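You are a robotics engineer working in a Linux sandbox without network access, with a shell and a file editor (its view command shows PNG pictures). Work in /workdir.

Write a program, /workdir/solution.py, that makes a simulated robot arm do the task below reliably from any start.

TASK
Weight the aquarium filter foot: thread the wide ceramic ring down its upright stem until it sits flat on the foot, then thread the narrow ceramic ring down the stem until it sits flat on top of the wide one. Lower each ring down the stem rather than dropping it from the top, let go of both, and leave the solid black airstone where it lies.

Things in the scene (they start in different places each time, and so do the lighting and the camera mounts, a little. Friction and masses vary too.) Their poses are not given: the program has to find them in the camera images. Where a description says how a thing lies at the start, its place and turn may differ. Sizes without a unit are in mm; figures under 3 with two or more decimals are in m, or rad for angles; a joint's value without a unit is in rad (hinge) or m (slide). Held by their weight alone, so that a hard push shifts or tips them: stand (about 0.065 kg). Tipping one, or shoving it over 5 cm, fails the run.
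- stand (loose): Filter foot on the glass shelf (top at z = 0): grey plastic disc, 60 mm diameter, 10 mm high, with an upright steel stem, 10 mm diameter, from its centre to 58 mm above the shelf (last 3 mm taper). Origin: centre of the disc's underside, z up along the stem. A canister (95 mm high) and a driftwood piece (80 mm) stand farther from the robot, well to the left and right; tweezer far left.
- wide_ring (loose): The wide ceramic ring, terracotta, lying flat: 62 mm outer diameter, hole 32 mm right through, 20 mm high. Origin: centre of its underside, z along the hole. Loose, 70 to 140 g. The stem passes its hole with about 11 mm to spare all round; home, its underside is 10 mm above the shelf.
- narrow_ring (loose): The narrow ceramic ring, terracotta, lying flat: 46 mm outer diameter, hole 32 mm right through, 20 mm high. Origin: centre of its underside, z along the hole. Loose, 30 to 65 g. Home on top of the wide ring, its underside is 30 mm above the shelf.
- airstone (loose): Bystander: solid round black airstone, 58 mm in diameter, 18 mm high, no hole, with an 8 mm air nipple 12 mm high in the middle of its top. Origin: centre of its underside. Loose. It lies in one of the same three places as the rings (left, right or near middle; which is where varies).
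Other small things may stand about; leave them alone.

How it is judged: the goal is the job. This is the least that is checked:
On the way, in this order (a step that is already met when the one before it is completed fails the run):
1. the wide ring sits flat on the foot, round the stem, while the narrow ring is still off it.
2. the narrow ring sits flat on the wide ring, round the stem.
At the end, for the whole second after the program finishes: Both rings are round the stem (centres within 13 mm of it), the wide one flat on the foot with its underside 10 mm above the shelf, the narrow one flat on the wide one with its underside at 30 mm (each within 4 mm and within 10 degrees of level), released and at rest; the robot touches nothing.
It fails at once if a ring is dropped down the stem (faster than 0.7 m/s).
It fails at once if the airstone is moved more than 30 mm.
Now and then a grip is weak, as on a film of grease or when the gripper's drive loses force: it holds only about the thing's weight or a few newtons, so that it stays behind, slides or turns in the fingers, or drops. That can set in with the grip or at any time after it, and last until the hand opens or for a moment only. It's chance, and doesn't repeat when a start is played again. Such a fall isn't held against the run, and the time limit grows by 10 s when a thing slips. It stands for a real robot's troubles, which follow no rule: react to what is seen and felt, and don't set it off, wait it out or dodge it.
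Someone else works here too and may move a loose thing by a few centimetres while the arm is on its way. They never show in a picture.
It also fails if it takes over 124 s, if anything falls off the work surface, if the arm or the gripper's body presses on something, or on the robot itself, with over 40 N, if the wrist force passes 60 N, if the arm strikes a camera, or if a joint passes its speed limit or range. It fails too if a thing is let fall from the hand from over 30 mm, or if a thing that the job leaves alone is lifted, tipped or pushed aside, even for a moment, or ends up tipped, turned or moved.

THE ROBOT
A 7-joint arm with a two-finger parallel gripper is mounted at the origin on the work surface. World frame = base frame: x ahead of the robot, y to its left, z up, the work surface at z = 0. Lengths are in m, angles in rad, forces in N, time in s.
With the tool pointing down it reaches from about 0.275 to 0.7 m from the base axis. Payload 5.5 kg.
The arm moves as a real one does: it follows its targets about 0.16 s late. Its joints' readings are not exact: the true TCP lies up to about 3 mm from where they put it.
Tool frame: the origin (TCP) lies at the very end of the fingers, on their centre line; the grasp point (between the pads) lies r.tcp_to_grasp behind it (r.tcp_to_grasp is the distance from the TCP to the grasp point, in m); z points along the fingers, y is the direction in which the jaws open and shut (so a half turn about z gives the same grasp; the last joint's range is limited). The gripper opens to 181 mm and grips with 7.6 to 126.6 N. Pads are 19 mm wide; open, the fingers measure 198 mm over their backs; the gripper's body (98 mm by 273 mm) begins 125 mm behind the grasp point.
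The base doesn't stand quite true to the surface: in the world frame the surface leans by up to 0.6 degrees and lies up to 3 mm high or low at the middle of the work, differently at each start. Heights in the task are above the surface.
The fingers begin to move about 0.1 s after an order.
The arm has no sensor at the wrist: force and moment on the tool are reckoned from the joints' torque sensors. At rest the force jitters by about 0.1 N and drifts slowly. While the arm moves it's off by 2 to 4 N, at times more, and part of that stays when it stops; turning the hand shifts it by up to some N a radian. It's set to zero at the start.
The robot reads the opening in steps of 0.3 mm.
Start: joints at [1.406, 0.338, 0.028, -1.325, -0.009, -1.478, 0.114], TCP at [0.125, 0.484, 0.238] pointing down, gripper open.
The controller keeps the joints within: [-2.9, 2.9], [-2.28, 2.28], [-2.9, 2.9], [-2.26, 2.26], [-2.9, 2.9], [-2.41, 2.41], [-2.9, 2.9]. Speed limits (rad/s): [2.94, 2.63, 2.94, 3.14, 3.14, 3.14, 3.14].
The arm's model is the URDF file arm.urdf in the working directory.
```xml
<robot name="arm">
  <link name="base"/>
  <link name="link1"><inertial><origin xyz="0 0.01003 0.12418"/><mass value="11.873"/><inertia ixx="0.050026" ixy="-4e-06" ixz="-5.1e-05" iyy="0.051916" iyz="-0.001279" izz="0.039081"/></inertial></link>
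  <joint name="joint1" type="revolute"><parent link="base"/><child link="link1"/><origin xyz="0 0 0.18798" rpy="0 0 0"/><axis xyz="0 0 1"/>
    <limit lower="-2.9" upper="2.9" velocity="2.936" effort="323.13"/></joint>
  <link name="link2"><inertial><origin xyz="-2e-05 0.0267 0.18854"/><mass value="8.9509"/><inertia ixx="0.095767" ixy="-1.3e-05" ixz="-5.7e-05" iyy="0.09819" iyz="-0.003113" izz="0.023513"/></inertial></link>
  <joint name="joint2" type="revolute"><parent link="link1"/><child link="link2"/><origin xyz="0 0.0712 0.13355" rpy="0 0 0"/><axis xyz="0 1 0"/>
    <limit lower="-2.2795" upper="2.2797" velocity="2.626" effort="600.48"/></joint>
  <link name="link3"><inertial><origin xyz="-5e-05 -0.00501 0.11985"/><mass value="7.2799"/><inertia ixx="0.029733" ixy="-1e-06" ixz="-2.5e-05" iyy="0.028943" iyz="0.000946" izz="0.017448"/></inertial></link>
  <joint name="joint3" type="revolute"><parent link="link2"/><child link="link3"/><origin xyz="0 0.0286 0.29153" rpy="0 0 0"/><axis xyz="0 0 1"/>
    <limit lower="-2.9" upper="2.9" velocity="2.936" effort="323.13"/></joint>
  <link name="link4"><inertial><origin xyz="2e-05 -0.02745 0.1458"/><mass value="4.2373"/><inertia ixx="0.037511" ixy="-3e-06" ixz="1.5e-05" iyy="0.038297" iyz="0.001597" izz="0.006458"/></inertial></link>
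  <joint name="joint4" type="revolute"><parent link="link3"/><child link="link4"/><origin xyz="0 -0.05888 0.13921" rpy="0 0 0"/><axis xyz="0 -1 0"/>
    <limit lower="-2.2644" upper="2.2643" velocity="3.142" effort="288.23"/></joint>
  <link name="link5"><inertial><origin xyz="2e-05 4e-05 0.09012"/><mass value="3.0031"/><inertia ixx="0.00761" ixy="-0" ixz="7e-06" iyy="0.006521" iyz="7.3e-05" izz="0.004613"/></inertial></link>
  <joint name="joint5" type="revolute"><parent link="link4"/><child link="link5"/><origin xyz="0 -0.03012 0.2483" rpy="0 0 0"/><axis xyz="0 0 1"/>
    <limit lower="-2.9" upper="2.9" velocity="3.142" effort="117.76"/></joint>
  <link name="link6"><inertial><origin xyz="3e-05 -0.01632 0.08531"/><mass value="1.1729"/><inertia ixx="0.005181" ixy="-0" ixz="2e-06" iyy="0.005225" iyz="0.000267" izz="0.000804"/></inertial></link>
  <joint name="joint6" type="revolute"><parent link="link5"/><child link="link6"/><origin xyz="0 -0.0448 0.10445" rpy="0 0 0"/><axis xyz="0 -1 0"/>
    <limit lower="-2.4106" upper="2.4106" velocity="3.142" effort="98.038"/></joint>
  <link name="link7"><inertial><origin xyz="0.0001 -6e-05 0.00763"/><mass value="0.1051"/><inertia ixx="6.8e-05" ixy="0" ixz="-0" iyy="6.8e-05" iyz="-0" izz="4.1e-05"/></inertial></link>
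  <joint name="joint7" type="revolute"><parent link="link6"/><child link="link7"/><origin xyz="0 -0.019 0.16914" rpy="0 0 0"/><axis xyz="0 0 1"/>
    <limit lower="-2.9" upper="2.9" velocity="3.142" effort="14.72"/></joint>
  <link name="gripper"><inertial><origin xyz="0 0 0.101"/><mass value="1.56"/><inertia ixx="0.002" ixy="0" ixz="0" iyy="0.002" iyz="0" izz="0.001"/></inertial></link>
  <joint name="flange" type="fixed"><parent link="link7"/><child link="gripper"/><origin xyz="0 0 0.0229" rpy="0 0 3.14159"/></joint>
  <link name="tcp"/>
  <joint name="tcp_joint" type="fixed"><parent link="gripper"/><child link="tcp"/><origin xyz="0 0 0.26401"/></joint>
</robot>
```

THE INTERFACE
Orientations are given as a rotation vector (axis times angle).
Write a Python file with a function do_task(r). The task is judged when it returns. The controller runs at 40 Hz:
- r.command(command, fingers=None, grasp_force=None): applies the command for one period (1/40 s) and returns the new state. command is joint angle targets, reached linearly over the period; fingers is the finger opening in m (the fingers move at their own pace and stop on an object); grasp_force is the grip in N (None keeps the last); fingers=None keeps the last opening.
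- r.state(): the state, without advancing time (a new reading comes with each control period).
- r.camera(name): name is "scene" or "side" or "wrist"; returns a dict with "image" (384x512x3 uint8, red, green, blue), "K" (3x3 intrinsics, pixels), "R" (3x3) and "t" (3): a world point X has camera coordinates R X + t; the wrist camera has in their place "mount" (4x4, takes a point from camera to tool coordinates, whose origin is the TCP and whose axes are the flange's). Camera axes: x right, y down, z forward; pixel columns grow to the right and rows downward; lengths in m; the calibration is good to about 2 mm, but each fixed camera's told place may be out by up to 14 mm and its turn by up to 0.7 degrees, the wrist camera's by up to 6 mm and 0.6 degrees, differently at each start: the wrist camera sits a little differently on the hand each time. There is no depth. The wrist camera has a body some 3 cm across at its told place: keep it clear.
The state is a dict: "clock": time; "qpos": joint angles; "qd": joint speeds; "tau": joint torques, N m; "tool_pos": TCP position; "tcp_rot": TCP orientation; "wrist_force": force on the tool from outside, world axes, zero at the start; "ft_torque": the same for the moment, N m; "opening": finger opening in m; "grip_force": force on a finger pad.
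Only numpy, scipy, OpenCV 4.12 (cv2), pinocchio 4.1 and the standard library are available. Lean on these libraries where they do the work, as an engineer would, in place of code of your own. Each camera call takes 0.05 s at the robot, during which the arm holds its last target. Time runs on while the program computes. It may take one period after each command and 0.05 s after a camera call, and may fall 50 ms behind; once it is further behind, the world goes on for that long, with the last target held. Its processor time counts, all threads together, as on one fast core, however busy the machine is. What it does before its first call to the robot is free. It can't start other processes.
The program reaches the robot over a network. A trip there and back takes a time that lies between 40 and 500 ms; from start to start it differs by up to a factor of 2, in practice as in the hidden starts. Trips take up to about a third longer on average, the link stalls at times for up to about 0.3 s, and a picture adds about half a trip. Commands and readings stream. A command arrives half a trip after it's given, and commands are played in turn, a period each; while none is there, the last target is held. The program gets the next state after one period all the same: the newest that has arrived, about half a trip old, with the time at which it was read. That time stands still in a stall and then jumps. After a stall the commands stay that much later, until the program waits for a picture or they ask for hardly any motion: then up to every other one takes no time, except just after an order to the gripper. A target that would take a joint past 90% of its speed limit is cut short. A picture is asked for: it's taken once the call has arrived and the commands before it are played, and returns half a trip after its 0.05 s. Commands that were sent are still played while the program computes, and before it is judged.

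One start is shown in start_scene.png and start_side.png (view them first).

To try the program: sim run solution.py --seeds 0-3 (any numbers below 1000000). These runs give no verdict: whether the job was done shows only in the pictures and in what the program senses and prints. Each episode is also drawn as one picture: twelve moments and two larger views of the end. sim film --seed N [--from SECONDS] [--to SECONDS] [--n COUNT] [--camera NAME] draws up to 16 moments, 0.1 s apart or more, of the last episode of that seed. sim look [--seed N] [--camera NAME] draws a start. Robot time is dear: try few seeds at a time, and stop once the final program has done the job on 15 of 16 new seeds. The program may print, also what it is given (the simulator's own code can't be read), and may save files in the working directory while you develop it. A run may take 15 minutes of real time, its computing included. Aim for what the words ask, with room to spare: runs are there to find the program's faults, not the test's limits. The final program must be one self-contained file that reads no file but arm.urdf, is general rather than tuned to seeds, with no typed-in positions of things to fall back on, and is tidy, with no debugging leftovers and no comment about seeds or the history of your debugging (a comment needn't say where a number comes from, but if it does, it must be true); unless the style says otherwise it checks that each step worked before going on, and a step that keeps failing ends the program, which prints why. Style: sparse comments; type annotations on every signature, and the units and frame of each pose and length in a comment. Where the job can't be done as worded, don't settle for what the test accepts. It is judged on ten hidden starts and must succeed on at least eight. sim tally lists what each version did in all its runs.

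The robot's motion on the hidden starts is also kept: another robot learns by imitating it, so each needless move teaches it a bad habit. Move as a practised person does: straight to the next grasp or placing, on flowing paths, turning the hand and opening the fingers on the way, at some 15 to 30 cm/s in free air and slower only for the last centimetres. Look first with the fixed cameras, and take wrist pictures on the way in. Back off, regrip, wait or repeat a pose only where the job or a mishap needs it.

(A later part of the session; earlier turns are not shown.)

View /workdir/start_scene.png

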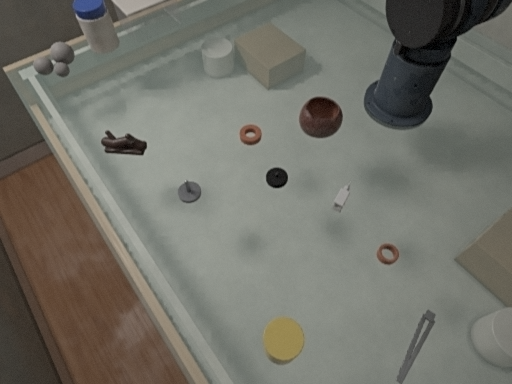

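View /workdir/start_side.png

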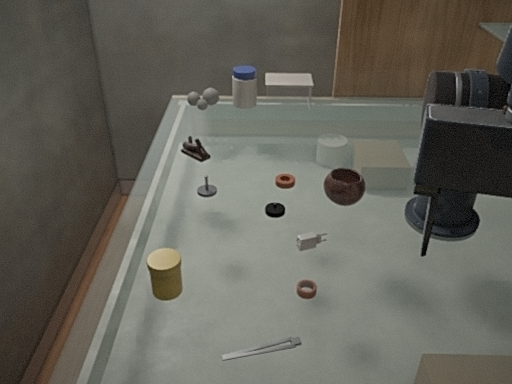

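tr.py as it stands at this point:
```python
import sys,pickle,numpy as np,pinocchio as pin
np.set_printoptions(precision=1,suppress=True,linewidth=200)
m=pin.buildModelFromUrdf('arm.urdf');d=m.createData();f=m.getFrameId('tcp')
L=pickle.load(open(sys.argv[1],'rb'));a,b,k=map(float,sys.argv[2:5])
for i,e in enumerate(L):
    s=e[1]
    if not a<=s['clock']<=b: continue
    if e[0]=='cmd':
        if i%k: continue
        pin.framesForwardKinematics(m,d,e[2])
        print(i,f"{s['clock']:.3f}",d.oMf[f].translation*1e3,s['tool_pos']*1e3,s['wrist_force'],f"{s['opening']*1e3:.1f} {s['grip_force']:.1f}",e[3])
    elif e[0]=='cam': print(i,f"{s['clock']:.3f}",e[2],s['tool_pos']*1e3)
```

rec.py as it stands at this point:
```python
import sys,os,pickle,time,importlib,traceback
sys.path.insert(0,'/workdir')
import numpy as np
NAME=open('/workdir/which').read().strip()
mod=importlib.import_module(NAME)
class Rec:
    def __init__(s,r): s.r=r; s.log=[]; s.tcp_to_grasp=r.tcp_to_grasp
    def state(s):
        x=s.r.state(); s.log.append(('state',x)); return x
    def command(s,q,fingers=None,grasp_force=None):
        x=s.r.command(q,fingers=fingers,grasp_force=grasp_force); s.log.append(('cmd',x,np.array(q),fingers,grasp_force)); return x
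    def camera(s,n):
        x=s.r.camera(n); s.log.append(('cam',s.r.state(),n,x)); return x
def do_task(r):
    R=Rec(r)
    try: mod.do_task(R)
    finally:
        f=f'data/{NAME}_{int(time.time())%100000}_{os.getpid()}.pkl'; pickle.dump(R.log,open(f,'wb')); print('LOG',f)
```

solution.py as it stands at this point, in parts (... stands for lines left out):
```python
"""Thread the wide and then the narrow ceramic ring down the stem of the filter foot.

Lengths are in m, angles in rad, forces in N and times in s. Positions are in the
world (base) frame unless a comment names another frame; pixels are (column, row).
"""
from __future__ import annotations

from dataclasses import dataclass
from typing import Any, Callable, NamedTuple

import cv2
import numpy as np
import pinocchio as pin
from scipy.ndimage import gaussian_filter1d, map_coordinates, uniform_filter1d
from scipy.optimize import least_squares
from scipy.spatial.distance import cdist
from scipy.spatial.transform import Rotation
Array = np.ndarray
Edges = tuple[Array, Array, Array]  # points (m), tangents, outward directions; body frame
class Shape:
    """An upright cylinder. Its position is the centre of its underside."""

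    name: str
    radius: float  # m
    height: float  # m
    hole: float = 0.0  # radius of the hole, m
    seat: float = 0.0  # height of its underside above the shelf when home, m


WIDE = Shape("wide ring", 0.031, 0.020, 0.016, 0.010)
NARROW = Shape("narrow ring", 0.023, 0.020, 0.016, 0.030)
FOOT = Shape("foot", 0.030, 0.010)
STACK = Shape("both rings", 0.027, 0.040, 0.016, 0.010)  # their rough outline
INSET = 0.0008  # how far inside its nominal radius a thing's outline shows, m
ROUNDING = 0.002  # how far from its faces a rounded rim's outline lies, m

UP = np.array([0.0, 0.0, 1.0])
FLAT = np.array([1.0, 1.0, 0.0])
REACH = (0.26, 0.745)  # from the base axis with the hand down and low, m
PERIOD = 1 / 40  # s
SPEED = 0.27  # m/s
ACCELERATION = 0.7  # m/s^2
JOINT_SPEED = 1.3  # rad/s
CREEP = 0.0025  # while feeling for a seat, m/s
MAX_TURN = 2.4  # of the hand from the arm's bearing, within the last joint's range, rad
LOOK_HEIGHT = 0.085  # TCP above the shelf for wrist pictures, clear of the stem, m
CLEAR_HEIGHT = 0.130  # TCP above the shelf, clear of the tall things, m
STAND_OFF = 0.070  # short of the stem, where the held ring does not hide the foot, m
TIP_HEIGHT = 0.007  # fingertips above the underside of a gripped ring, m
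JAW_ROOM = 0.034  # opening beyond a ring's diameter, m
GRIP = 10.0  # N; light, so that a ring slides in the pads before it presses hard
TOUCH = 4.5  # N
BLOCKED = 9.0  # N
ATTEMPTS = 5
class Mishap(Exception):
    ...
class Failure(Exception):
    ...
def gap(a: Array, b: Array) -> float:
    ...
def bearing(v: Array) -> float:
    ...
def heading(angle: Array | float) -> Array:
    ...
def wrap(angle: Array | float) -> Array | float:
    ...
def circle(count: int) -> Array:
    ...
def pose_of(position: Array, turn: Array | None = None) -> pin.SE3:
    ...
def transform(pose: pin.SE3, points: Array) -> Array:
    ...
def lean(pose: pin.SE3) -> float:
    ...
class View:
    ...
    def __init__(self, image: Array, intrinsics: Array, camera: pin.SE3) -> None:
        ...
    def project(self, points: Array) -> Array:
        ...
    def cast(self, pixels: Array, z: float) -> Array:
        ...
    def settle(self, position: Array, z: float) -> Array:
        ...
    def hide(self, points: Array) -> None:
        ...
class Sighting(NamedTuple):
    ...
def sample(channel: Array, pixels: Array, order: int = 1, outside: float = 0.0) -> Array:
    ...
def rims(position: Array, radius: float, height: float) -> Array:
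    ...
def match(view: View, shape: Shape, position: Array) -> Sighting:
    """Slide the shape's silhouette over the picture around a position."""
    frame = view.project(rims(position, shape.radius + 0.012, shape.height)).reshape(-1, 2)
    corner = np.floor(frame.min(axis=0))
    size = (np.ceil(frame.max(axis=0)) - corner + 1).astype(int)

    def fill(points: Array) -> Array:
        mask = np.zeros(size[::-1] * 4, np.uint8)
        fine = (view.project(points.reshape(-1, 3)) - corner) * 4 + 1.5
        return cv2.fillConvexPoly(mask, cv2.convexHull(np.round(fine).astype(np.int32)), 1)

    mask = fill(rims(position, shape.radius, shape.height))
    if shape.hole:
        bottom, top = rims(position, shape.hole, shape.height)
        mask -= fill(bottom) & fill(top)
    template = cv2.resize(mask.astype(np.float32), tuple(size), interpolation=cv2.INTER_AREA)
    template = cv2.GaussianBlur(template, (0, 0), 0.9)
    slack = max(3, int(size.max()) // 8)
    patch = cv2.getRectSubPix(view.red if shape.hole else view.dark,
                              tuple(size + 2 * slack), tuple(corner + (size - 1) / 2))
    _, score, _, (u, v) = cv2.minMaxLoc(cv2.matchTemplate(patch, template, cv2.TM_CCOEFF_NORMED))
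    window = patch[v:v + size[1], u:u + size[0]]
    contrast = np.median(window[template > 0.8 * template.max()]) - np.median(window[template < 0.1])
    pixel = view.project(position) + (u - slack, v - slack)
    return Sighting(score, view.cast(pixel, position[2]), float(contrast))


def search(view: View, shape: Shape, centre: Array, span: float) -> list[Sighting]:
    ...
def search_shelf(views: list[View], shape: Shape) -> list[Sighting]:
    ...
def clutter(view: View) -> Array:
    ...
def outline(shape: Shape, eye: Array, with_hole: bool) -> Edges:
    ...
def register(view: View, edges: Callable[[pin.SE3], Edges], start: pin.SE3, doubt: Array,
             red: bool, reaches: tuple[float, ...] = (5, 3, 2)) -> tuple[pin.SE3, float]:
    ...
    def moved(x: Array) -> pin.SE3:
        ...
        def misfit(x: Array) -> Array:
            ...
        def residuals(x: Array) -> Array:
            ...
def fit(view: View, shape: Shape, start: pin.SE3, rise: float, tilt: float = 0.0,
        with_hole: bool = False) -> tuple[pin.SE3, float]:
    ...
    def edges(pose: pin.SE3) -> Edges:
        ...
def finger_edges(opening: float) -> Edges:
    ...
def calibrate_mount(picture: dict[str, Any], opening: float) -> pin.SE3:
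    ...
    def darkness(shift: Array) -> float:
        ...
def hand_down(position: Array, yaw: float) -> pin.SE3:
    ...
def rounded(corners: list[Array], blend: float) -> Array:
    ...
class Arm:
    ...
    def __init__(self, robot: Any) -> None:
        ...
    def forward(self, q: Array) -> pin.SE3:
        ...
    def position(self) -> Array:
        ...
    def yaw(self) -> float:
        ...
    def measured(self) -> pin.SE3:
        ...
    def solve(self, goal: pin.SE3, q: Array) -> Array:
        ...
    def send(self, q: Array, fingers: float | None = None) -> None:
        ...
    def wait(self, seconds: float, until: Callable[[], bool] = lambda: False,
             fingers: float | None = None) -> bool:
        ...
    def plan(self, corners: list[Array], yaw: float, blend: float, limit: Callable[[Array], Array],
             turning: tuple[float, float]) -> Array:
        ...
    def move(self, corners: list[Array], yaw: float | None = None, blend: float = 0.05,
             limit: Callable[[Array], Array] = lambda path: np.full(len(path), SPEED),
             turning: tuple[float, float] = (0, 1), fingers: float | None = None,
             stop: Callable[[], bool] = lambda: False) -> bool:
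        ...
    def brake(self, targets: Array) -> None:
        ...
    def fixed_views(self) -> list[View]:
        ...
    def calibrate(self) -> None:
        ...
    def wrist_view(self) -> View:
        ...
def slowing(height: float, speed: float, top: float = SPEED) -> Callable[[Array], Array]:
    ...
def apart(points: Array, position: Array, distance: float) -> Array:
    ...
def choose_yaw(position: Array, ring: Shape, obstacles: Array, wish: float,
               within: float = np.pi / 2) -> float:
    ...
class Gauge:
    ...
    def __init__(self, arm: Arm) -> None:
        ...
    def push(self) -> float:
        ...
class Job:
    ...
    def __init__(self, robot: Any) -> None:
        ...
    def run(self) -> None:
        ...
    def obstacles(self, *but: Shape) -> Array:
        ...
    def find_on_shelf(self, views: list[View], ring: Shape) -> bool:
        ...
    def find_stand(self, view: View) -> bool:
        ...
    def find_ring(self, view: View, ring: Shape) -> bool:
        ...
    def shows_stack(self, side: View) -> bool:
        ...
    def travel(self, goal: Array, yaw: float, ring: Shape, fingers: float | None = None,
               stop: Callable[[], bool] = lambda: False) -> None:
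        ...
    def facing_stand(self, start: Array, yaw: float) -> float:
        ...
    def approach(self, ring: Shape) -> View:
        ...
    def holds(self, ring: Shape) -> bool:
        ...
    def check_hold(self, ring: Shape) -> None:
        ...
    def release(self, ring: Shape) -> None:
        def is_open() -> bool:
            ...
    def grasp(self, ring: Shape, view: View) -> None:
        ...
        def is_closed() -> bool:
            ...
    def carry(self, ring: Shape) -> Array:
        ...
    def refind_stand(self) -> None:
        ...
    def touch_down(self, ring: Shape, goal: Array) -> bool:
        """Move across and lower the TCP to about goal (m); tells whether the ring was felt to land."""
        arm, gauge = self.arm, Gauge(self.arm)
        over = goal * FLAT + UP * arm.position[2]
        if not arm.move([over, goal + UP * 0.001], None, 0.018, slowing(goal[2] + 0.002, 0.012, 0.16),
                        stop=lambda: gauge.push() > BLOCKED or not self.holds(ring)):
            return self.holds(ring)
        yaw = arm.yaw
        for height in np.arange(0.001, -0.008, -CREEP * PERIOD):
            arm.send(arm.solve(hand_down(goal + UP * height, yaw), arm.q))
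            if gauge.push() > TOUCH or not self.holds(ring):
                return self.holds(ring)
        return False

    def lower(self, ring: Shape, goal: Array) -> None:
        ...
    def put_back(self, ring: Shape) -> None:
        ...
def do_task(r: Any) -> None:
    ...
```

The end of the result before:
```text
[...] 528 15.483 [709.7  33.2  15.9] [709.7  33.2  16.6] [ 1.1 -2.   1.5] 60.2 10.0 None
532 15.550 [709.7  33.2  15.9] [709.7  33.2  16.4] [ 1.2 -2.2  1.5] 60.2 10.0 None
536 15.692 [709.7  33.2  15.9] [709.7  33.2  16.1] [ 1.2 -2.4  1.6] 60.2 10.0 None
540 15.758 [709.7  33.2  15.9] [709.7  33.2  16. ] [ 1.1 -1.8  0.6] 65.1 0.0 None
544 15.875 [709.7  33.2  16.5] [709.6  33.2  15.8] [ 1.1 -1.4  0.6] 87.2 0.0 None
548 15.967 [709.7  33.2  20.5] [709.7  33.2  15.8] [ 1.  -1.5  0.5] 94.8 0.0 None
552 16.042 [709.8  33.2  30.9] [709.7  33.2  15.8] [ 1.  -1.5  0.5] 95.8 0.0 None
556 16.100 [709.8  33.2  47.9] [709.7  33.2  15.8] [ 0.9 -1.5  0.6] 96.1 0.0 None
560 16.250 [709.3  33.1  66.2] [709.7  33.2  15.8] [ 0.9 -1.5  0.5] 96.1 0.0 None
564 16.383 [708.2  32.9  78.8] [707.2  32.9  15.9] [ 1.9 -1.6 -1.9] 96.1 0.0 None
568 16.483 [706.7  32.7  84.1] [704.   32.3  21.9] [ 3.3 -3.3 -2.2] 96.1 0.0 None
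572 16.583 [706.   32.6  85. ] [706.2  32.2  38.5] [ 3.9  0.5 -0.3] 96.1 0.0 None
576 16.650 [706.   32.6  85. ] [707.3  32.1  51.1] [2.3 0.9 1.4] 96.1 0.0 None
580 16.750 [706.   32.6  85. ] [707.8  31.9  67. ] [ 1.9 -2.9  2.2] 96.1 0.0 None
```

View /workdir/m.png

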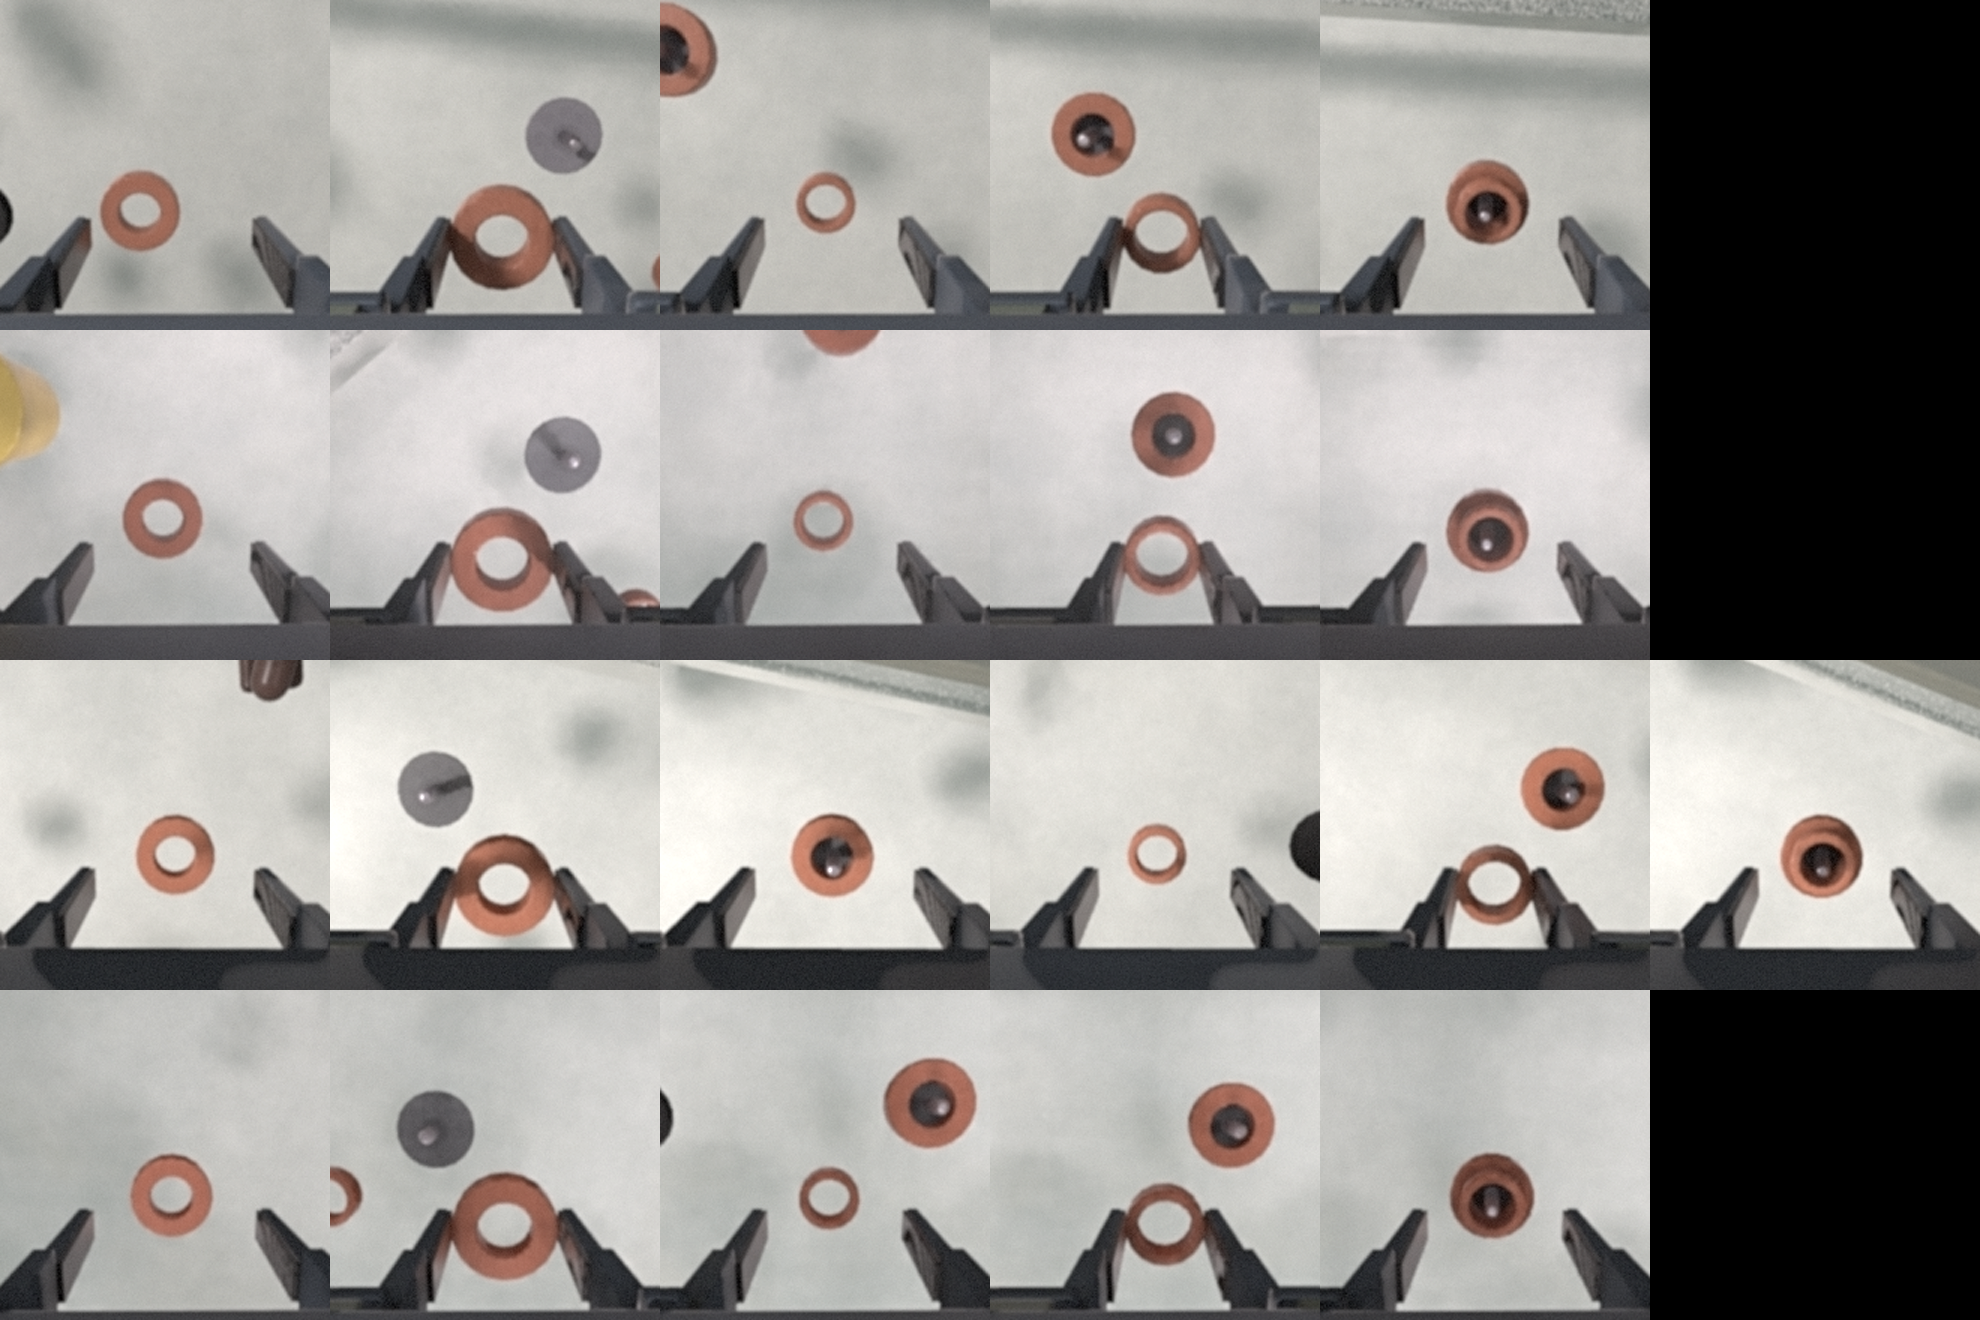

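```bash
cd /workdir; python3 tr.py data/solution_14502_12086.pkl 20.8 22 4;python3 tr.py data/solution_14502_12086.pkl 25.2 30.5 4; echo; python3 tr.py data/solution_14480_12082.pkl 10.3 12.5 2
```

```text
712 20.800 [392.7 182.7   7. ] [390.6 183.2  23.9] [ 1.4 -2.   0.8] 80.0 0.0 None
716 20.983 [392.7 182.7   7. ] [391.  183.2  10.4] [ 1.4 -2.2  1.9] 80.0 0.0 None
720 21.067 [392.7 182.7   7. ] [391.7 183.1   8.3] [ 3.  -2.1  1.6] 80.0 0.0 None
724 21.167 [392.7 182.7   7. ] [392.4 183.2   7.6] [ 3.3 -2.9  1.9] 73.9 0.0 None
728 21.267 [392.7 182.7   7. ] [392.8 183.2   7.6] [ 3.6 -2.8  2.4] 54.7 0.0 None
732 21.383 [392.7 182.7   7.5] [392.9 183.1   7.5] [ 3.3 -2.6  3.5] 46.2 10.0 None
736 21.467 [392.7 182.7  11.5] [393.  183.1   7.5] [ 3.4 -2.2  3.9] 46.2 10.0 None
740 21.575 [392.7 182.7  21.8] [392.9 182.9   7.2] [ 3.8 -2.7  3. ] 46.2 10.0 None
744 21.683 [392.8 182.7  39.3] [392.7 182.8   7. ] [ 3.9 -2.7  2.7] 46.2 10.0 None
748 21.758 [392.8 182.8  63.1] [392.7 182.8   7. ] [ 3.8 -2.5  2.3] 44.7 9.7 None
752 21.875 [393.3 182.5  88.9] [392.5 182.6   7. ] [ 5.7 -1.6  1.5] 44.7 10.0 None
756 21.983 [397.2 180.6 110.1] [386.6 178.8  10. ] [ 3.7 -2.4 -2.5] 44.7 10.0 None
872 25.267 [707.7  32.2  41.9] [708.3  31.9  70.6] [ 2.8 -2.2  0.1] 44.7 10.0 None
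876 25.383 [707.7  32.2  40.1] [709.3  32.1  61.1] [ 2.2 -1.  -0.6] 44.7 10.0 None
880 25.467 [707.7  32.2  39.1] [708.7  32.2  55.2] [ 2.5 -0.9 -0.3] 44.7 10.0 None
884 25.542 [707.7  32.2  38.3] [708.5  32.2  50.8] [ 1.7 -1.6  0.4] 44.7 10.0 None
888 25.608 [707.7  32.2  38. ] [708.3  32.1  47.5] [ 1.7 -0.9  0.8] 44.7 10.0 None
892 25.758 [707.7  32.2  37.8] [708.1  31.9  42.6] [ 2.1 -1.2  1.1] 44.7 10.0 None
896 25.833 [707.7  32.2  37.6] [707.9  31.9  41. ] [ 1.7 -1.3  1.3] 44.7 10.0 None
900 25.983 [707.7  32.2  37.3] [707.9  31.8  39.3] [ 2.6 -1.1  0.8] 44.7 10.0 None
904 26.083 [707.7  32.2  37.1] [707.9  31.5  38.6] [ 2.3 -1.   0.8] 44.7 10.0 None
908 26.158 [707.7  32.2  36.8] [707.9  31.4  38.3] [ 2.4 -1.3  0.8] 44.7 10.0 None
912 26.275 [707.7  32.2  36.6] [707.8  31.4  37.9] [ 2.6 -1.2  0.5] 44.7 10.0 None
916 26.375 [707.7  32.2  36.3] [707.8  31.4  37.7] [ 2.8 -1.   0.9] 44.7 10.0 None
920 26.458 [707.7  32.2  36.1] [707.8  31.4  37.4] [ 3.  -1.1  0.6] 44.7 10.0 None
924 26.583 [707.7  32.2  35.8] [707.8  31.4  37.1] [ 3.1 -0.9  0.8] 44.7 10.0 None
928 26.650 [707.7  32.2  35.6] [707.8  31.5  36.9] [ 3.  -1.   0.6] 44.7 10.0 None
932 26.775 [707.7  32.2  35.3] [707.8  32.1  36.4] [ 2.7 -0.6  0.9] 44.7 10.0 None
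936 26.867 [707.7  32.2  35.1] [707.8  32.1  36.2] [ 2.6 -0.5  0.9] 44.7 10.0 None
940 26.958 [707.7  32.2  34.8] [707.8  32.1  36. ] [ 2.6 -0.5  0.9] 44.7 10.0 None
944 27.058 [707.7  32.2  34.6] [707.8  32.1  35.7] [ 2.9 -0.8  0.5] 44.7 10.0 None
948 27.175 [707.7  32.2  34.3] [707.8  32.1  35.4] [ 3.1 -0.7  0.6] 44.7 10.0 None
952 27.267 [707.7  32.2  34.1] [707.8  32.1  35.2] [ 2.7 -0.8  0.7] 44.7 10.0 None
956 27.375 [707.7  32.2  33.8] [707.8  32.1  34.9] [ 2.7 -1.4  2. ] 44.7 10.0 None
960 27.450 [707.7  32.2  33.6] [707.8  32.1  34.8] [ 2.7 -1.1  2.2] 44.7 10.0 None
964 27.450 [707.7  32.2  33.3] [707.8  32.1  34.8] [ 2.7 -1.1  2.2] 44.7 10.0 None
968 27.658 [707.7  32.2  33.1] [707.8  32.2  34.2] [ 2.7 -1.1  2.3] 44.7 10.0 None
972 27.750 [707.7  32.2  32.8] [707.8  32.2  34. ] [ 2.8 -1.3  2. ] 44.7 10.0 None
976 27.858 [707.7  32.2  32.6] [707.8  32.2  33.9] [ 2.7 -1.4  2. ] 44.7 10.0 None
980 27.983 [707.7  32.2  32.3] [707.8  32.2  33.6] [ 2.9 -1.2  2.2] 44.7 10.0 None
984 28.067 [707.7  32.2  32.1] [707.8  32.2  33.2] [ 2.6 -1.3  2.2] 44.7 10.0 None
988 28.167 [707.7  32.2  31.8] [707.7  32.2  32.9] [ 2.6 -1.4  1.7] 44.7 10.0 None
992 28.267 [707.7  32.2  31.6] [707.8  32.2  32.7] [ 2.9 -1.4  1.6] 44.7 10.0 None
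996 28.375 [707.7  32.2  31.3] [707.8  32.2  32.4] [ 2.8 -1.4  1.6] 44.7 10.0 None
1000 28.475 [707.7  32.2  31.1] [707.8  32.2  32.1] [ 2.7 -1.4  1.9] 44.7 10.0 None
1004 28.583 [707.7  32.2  30.8] [707.8  32.2  31.9] [ 2.7 -1.3  2.4] 44.7 10.0 None
1008 28.633 [707.7  32.2  30.6] [707.8  32.2  31.7] [ 2.5 -1.1  2.3] 44.7 10.0 None
1012 28.775 [707.7  32.2  30.3] [707.8  32.2  31.4] [ 2.5 -1.2  2.3] 44.7 10.0 None
1016 28.892 [707.7  32.2  30.1] [707.8  32.2  31.1] [ 2.3 -1.5  2.3] 44.7 10.0 None
1020 28.975 [707.7  32.2  29.8] [707.8  32.2  30.9] [ 2.3 -1.4  2. ] 44.7 10.0 None
1024 29.083 [707.7  32.2  29.6] [707.8  32.2  30.6] [ 2.3 -1.4  2. ] 44.7 10.0 None
1028 29.183 [707.7  32.2  29.3] [707.8  32.2  30.4] [ 2.2 -1.5  2. ] 44.7 10.0 None
1032 29.283 [707.7  32.2  29.1] [707.8  32.2  30.2] [ 1.9 -1.   7.2] 44.7 10.0 None
1036 29.358 [707.7  32.2  29. ] [707.8  32.2  30.2] [ 0.8 -1.   9.5] 44.7 10.0 None
1040 29.400 [707.7  32.2  29. ] [707.8  32.2  30.2] [ 0.4 -0.9 11.9] 44.7 10.0 None
1044 29.575 [707.7  32.2  29. ] [707.9  32.2  30.1] [-0.5 -1.5 16.6] 44.7 10.0 None
1048 29.675 [707.7  32.2  29. ] [707.9  32.2  30. ] [-1.7 -1.2 20.1] 44.7 10.0 None
1052 29.783 [707.7  32.2  29. ] [707.9  32.3  29.3] [ 1.1 -1.3  1.7] 56.5 0.0 None
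1056 29.867 [707.7  32.2  30.1] [707.6  32.2  28.8] [ 0.8 -1.9  1.5] 73.0 0.0 None
1060 29.950 [707.7  32.2  35.5] [707.5  32.2  28.7] [ 1.  -1.9  1.7] 78.7 0.0 None
1064 30.067 [707.6  32.1  47.6] [707.5  32.2  28.7] [ 1.1 -1.9  1.8] 80.0 0.0 None
1068 30.175 [707.5  32.1  64. ] [707.5  32.2  28.7] [ 1.2 -2.   1.8] 80.0 0.0 None
1072 30.275 [707.3  32.1  77.1] [707.5  32.2  28.7] [ 1.1 -1.9  1.8] 80.0 0.0 None
1076 30.383 [707.2  32.1  83.4] [705.6  32.   28.7] [ 3.  -1.6  0.8] 80.0 0.0 None
1080 30.475 [707.2  32.1  84.9] [702.   31.4  33. ] [ 3.6 -0.7 -1.1] 80.0 0.0 None

310 10.342 [694.4 -62.   30.8] [688.  -56.3  89.4] [-1.3 -3.2 -1.9] 60.5 10.0 None
312 10.392 [694.4 -62.   27.9] [690.7 -59.   84.4] [ 1.1 -2.4 -3.9] 60.5 10.0 None
314 10.442 [694.4 -62.   25.6] [690.4 -60.7  78.1] [-6.8 -1.6 -4.5] 60.5 10.0 None
316 10.492 [694.4 -62.   23.6] [693.5 -61.5  72.7] [-2.1 -2.4 -1.3] 60.5 10.0 None
318 10.542 [694.4 -62.   22.1] [696.3 -61.7  67.1] [ 1.  -1.3 -1.7] 60.5 10.0 None
320 10.583 [694.4 -62.   20.8] [696.5 -61.7  61.9] [ 0.  -0.2 -2.7] 60.5 10.0 None
322 10.633 [694.4 -62.   19.8] [695.8 -61.5  55.7] [-0.5 -2.4 -3.3] 60.5 10.0 None
324 10.683 [694.4 -62.   19. ] [695.3 -61.7  49.9] [ 0.1 -2.6 -4.5] 60.5 10.0 None
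326 10.708 [694.4 -62.   18.4] [695.1 -61.7  47.1] [ 0.3 -3.1 -4.3] 60.5 10.0 None
328 10.758 [694.4 -62.   18. ] [694.9 -61.7  41.9] [ 0.3 -2.4 -4. ] 60.5 10.0 None
330 10.808 [694.4 -62.   17.6] [694.8 -61.6  37.2] [ 0.2 -3.  -3.3] 60.5 10.0 None
332 10.850 [694.4 -62.   17.3] [694.7 -61.6  33.8] [-0.5 -1.6 -2. ] 60.5 10.0 None
334 10.900 [694.4 -62.   17.1] [694.6 -61.5  30.3] [-0.3 -1.8 -2. ] 60.5 10.0 None
336 10.950 [694.4 -62.   16.9] [694.5 -61.5  27.4] [-0.6 -1.3 -2.7] 60.5 10.0 None
338 11.033 [694.4 -62.   16.9] [694.5 -61.5  23.9] [ 0.2 -2.1 -3. ] 60.5 10.0 None
340 11.083 [694.4 -62.   16.8] [694.5 -61.6  22.3] [ 0.5 -1.8 -2.7] 60.5 10.0 None
342 11.083 [694.4 -62.   16.7] [694.5 -61.6  22.3] [ 0.5 -1.8 -2.7] 60.5 10.0 None
344 11.133 [694.4 -62.   16.5] [694.5 -61.7  21.1] [ 0.5 -1.9 -2.4] 60.5 10.0 None
346 11.167 [694.4 -62.   16.4] [694.5 -61.8  20.4] [ 0.2 -2.  -2.7] 60.5 10.0 None
348 11.217 [694.4 -62.   16.3] [694.5 -61.9  19.6] [ 0.3 -2.4 -2.5] 60.5 10.0 None
350 11.267 [694.4 -62.   16.2] [694.5 -62.   19. ] [-0.2 -2.1 -3.2] 60.5 10.0 None
352 11.325 [694.4 -62.   16. ] [694.6 -62.   18.4] [ 0.1 -2.3 -3.6] 60.5 10.0 None
354 11.375 [694.4 -62.   15.9] [694.5 -62.   17.9] [-0.1 -1.9 -3.2] 60.5 10.0 None
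356 11.458 [694.4 -62.   15.8] [694.5 -62.   17.6] [-1.5 -1.   6.7] 60.5 10.0 None
358 11.508 [694.4 -62.   15.7] [694.5 -62.   17.6] [-2.5 -0.8  6.5] 60.5 9.9 0.096
360 11.558 [694.4 -62.   15.7] [694.6 -62.   17.6] [-2.6 -1.5  6.5] 60.5 9.9 None
362 11.592 [694.4 -62.   15.7] [694.7 -62.   17.6] [-2.9 -1.7  6.5] 60.5 9.9 None
364 11.642 [694.4 -62.   15.7] [694.8 -62.   17.6] [-2.9 -1.7  6.7] 60.5 9.9 None
366 11.692 [694.4 -62.   15.7] [694.9 -62.   17.6] [-2.9 -1.8  6.6] 60.5 9.9 None
368 11.742 [694.4 -62.   15.7] [695.1 -62.   17.6] [-3.1 -1.7  6.6] 60.5 9.9 None
370 11.792 [694.4 -62.   15.7] [695.2 -62.   17.6] [-3.2 -2.   6.8] 60.5 9.9 None
372 11.842 [694.4 -62.   15.7] [695.2 -62.1  17.5] [-2.7 -0.6 12.7] 60.5 9.9 None
374 11.917 [694.4 -62.   15.7] [695.3 -62.1  17.4] [-2.4  0.9 14.4] 60.5 10.0 None
376 11.967 [694.4 -62.   15.7] [695.3 -62.1  17.3] [ 0.3 -1.4  1.1] 60.8 1.4 None
378 12.000 [694.4 -62.   15.7] [695.2 -62.1  17.1] [-0.6 -1.9 -2.4] 64.1 0.0 None
380 12.050 [694.4 -62.   15.7] [694.9 -62.1  16.5] [-1.1 -2.  -2.5] 72.4 0.0 None
382 12.100 [694.4 -62.   16. ] [694.5 -62.1  16.1] [-0.7 -2.1 -2.9] 82.4 0.0 None
384 12.175 [694.4 -62.   16.8] [694.3 -62.1  15.7] [-0.1 -1.8 -3. ] 93.0 0.0 None
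386 12.225 [694.4 -62.   18.7] [694.3 -62.1  15.6] [-0.5 -1.8 -3. ] 94.8 0.0 None
388 12.275 [694.4 -62.   22.2] [694.3 -62.1  15.6] [-0.3 -1.8 -3. ] 95.8 0.0 None
390 12.308 [694.4 -62.   27.3] [694.3 -62.1  15.6] [-0.3 -1.9 -3. ] 95.8 0.0 None
392 12.358 [694.4 -62.   34.3] [694.3 -62.1  15.6] [-0.3 -1.8 -3. ] 96.1 0.0 None
394 12.408 [694.4 -62.   43.1] [694.3 -62.1  15.6] [-0.3 -1.9 -3. ] 96.1 0.0 None
396 12.467 [694.4 -62.1  53.4] [694.3 -62.1  15.6] [-0.4 -1.9 -3. ] 96.1 0.0 None
```

```bash
cd /workdir; python3 tr.py data/solution_14480_12082.pkl 3.5 3.7 2;python3 tr.py data/v0_13967_7399.pkl 4.7 4.9 2; python3 tr.py data/cal_14285_9710.pkl 3.5 3.7 2; cat > edit.py <<'E'
s=open('solution.py').read()
def rep(a,b):
    global s
    assert s.count(a)==1,a
    s=s.replace(a,b)
rep('''when home, m

''','''when home, m
    rider: Shape | None = None  # stacked on top of it

''')
rep('''STACK = Shape("both rings", 0.027, 0.040, 0.016, 0.010)  # their rough outline''','STACK = replace(WIDE, rider=NARROW)')
rep('import dataclass','import dataclass, replace')
rep('''    frame = view.project(rims(position, shape.radius + 0.012, shape.height))''','''    height = shape.height + (shape.rider.height if shape.rider else 0)
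    frame = view.project(rims(position, shape.radius + 0.012, height))''')
rep('''    if shape.hole:
        bottom, top = rims(position, shape.hole, shape.height)''','''    if shape.rider:
        mask |= fill(rims(position, shape.rider.radius, height))
    if shape.hole:
        bottom, top = rims(position, shape.hole, height)''')
rep('-0.008, -CREEP','-0.006, -CREEP')
open('solution.py','w').write(s)
E
python3 edit.py; sim run rec.py --seeds 5,7,8,9
```

```text
78 3.500 [408.3 178.3 146.5] [308.5 287.  182.9] [ 0.9 -2.5 -2.5] 96.1 0.0 None
80 3.550 [417.1 168.8 142.7] [317.6 277.5 181. ] [-2.2 -0.1 -1.6] 96.1 0.0 None
82 3.608 [425.8 159.3 138.7] [328.3 266.5 178.8] [-1.1  0.1 -2.7] 96.1 0.0 None
84 3.658 [434.5 149.9 134.4] [337.3 257.  176.5] [-2.3 -1.8 -2.7] 96.1 0.0 None
136 4.733 [ 457.5 -191.5   95.3] [426.  -65.1 155.8] [0.4 0.  0.4] 97.0 0.0 0.097
138 4.733 [ 457.8 -193.2   90.7] [426.  -65.1 155.8] [0.4 0.  0.4] 97.0 0.0 0.097
140 4.733 [ 458.  -193.9   87.5] [426.  -65.1 155.8] [0.4 0.  0.4] 97.0 0.0 0.097
142 4.883 [ 458.  -194.    85.8] [ 434.3 -102.3  145.1] [ 0.9 -1.5  1.3] 97.0 0.0 0.097
80 3.542 [418.7 167.1 155.9] [317.6 277.5 181. ] [-1.3 -1.5 -1.3] 180.9 0.0 None
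82 3.600 [427.9 157.2 155.9] [328.3 266.5 178.8] [-0.6 -0.3 -2.4] 180.9 0.0 None
84 3.650 [437.  147.3 156.5] [337.3 257.  176.6] [-2.2 -2.1 -1.2] 180.9 0.0 None
86 3.700 [446.1 137.5 157.9] [346.3 247.3 174.1] [-2.3 -1.7 -3.1] 180.9 0.0 None
seed 5: ran (26.25 s, 0.15 s of it while the program computed)
  peaks (forces smoothed over 0.04 s; joint_speed as a share of its limit): {'wrist_N': 18.61, 'joint_speed': 0.37}
  printed:
    DBG ring [-0.8 -1.  -1.4] 5.9
    DBG held 0.792 [-2.9 -0.2 -3.4] 0.8736545909053054
    DBG stand [706.   32.6  -0. ] [-1.8  1.9 -0. ] 9.9917
    DBG touch True [0.2 0.5 2.5]
    DBG ring [-0.8  5.3 -0.1] 15.5
    DBG held 0.8225806451612904 [-0.3  0.2  0.1] 1.0868203622103703
    DBG stand [706.9  32.3   0. ] [ 0.8 -0.3  0. ] 19.7667
    DBG touch True [ 0.1 -0.2 -1.5]
    Both rings are on the stem.
    LOG data/solution_14566_15827.pkl
seed 7: ran (27.97 s, 0.13 s of it while the program computed)
  peaks (forces smoothed over 0.04 s; joint_speed as a share of its limit): {'wrist_N': 19.18, 'joint_speed': 0.3}
  printed:
    DBG ring [ 8.5 -4.6  0. ] 6.2333
    DBG held 0.8387096774193549 [-1.6 -0.3  0.8] 1.0942002120348242
    DBG stand [560.1 132.9   0. ] [ 5.6 -3.1  0. ] 10.25
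    DBG touch True [0.1 0.1 1.3]
    DBG ring [ 6.9 -7.3  0.1] 16.9083
    DBG held 0.819672131147541 [ 0.5  1.6 -1.2] 1.7021637735338377
    DBG stand [560.7 132.3   0. ] [ 0.6 -0.6  0. ] 21.7333
    DBG touch True [-0.2  0.8  3. ]
    Both rings are on the stem.
    LOG data/solution_14568_15829.pkl
seed 8: ran (30.83 s, 0.13 s of it while the program computed)
  peaks (forces smoothed over 0.04 s; joint_speed as a share of its limit): {'wrist_N': 19.48, 'joint_speed': 0.24}; upsets: ['wide_ring was moved 16 mm at 6.2 s']
  printed:
    DBG ring [ 7.5 25.   0. ] 7.3917
    DBG held 0.8467741935483871 [-0.1  0.2 -1.1] 0.7164988232071552
    DBG stand [516.9 179.2   0. ] [-5.1 10.1  0. ] 12.2167
    DBG touch True [-0.   0.2 -0. ]
    DBG ring [ 8.8 26.1 -0.3] 19.2833
    DBG held 0.8145161290322581 [-0.3 -0.1 -1.3] 0.18230305494210852
    DBG stand [517.9 179.    0. ] [ 0.9 -0.2  0. ] 24.15
    DBG touch True [ 0.1 -0.1  0.4]
    Both rings are on the stem.
    LOG data/solution_14569_15830.pkl
seed 9: ran (31.65 s, 0.12 s of it while the program computed)
  peaks (forces smoothed over 0.04 s; joint_speed as a share of its limit): {'wrist_N': 21.77, 'joint_speed': 0.3}; upsets: ['wide_ring was moved 22 mm at 4.3 s']
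  printed:
    DBG ring [-15.8 -26.1  -0.4] 5.3833
    DBG held 0.8524590163934426 [-1.  -0.1  0.2] 0.4324006345983045
    DBG stand [694.   38.8  -0. ] [  6.8 -19.9  -0. ] 10.0583
    DBG touch True [ 0.1 -0.2 -1.9]
    DBG ring [ -0.9 -23.5  -0.2] 18.1833
    DBG held 0.819672131147541 [1.3 0.6 2.8] 0.9351507073490971
    DBG stand [695.9  37.4   0. ] [ 1.9 -1.4  0. ] 23.4917
    DBG touch True [ 0.   0.  -3.7]
    Both rings are on the stem.
    LOG data/solution_14572_15831.pkl
seed 5 drawn, picture: /workdir/pics/film_14_5.png
seed 7 drawn, picture: /workdir/pics/film_14_7.png
seed 8 drawn, picture: /workdir/pics/film_14_8.png
seed 9 drawn, picture: /workdir/pics/film_14_9.png
4 run
```

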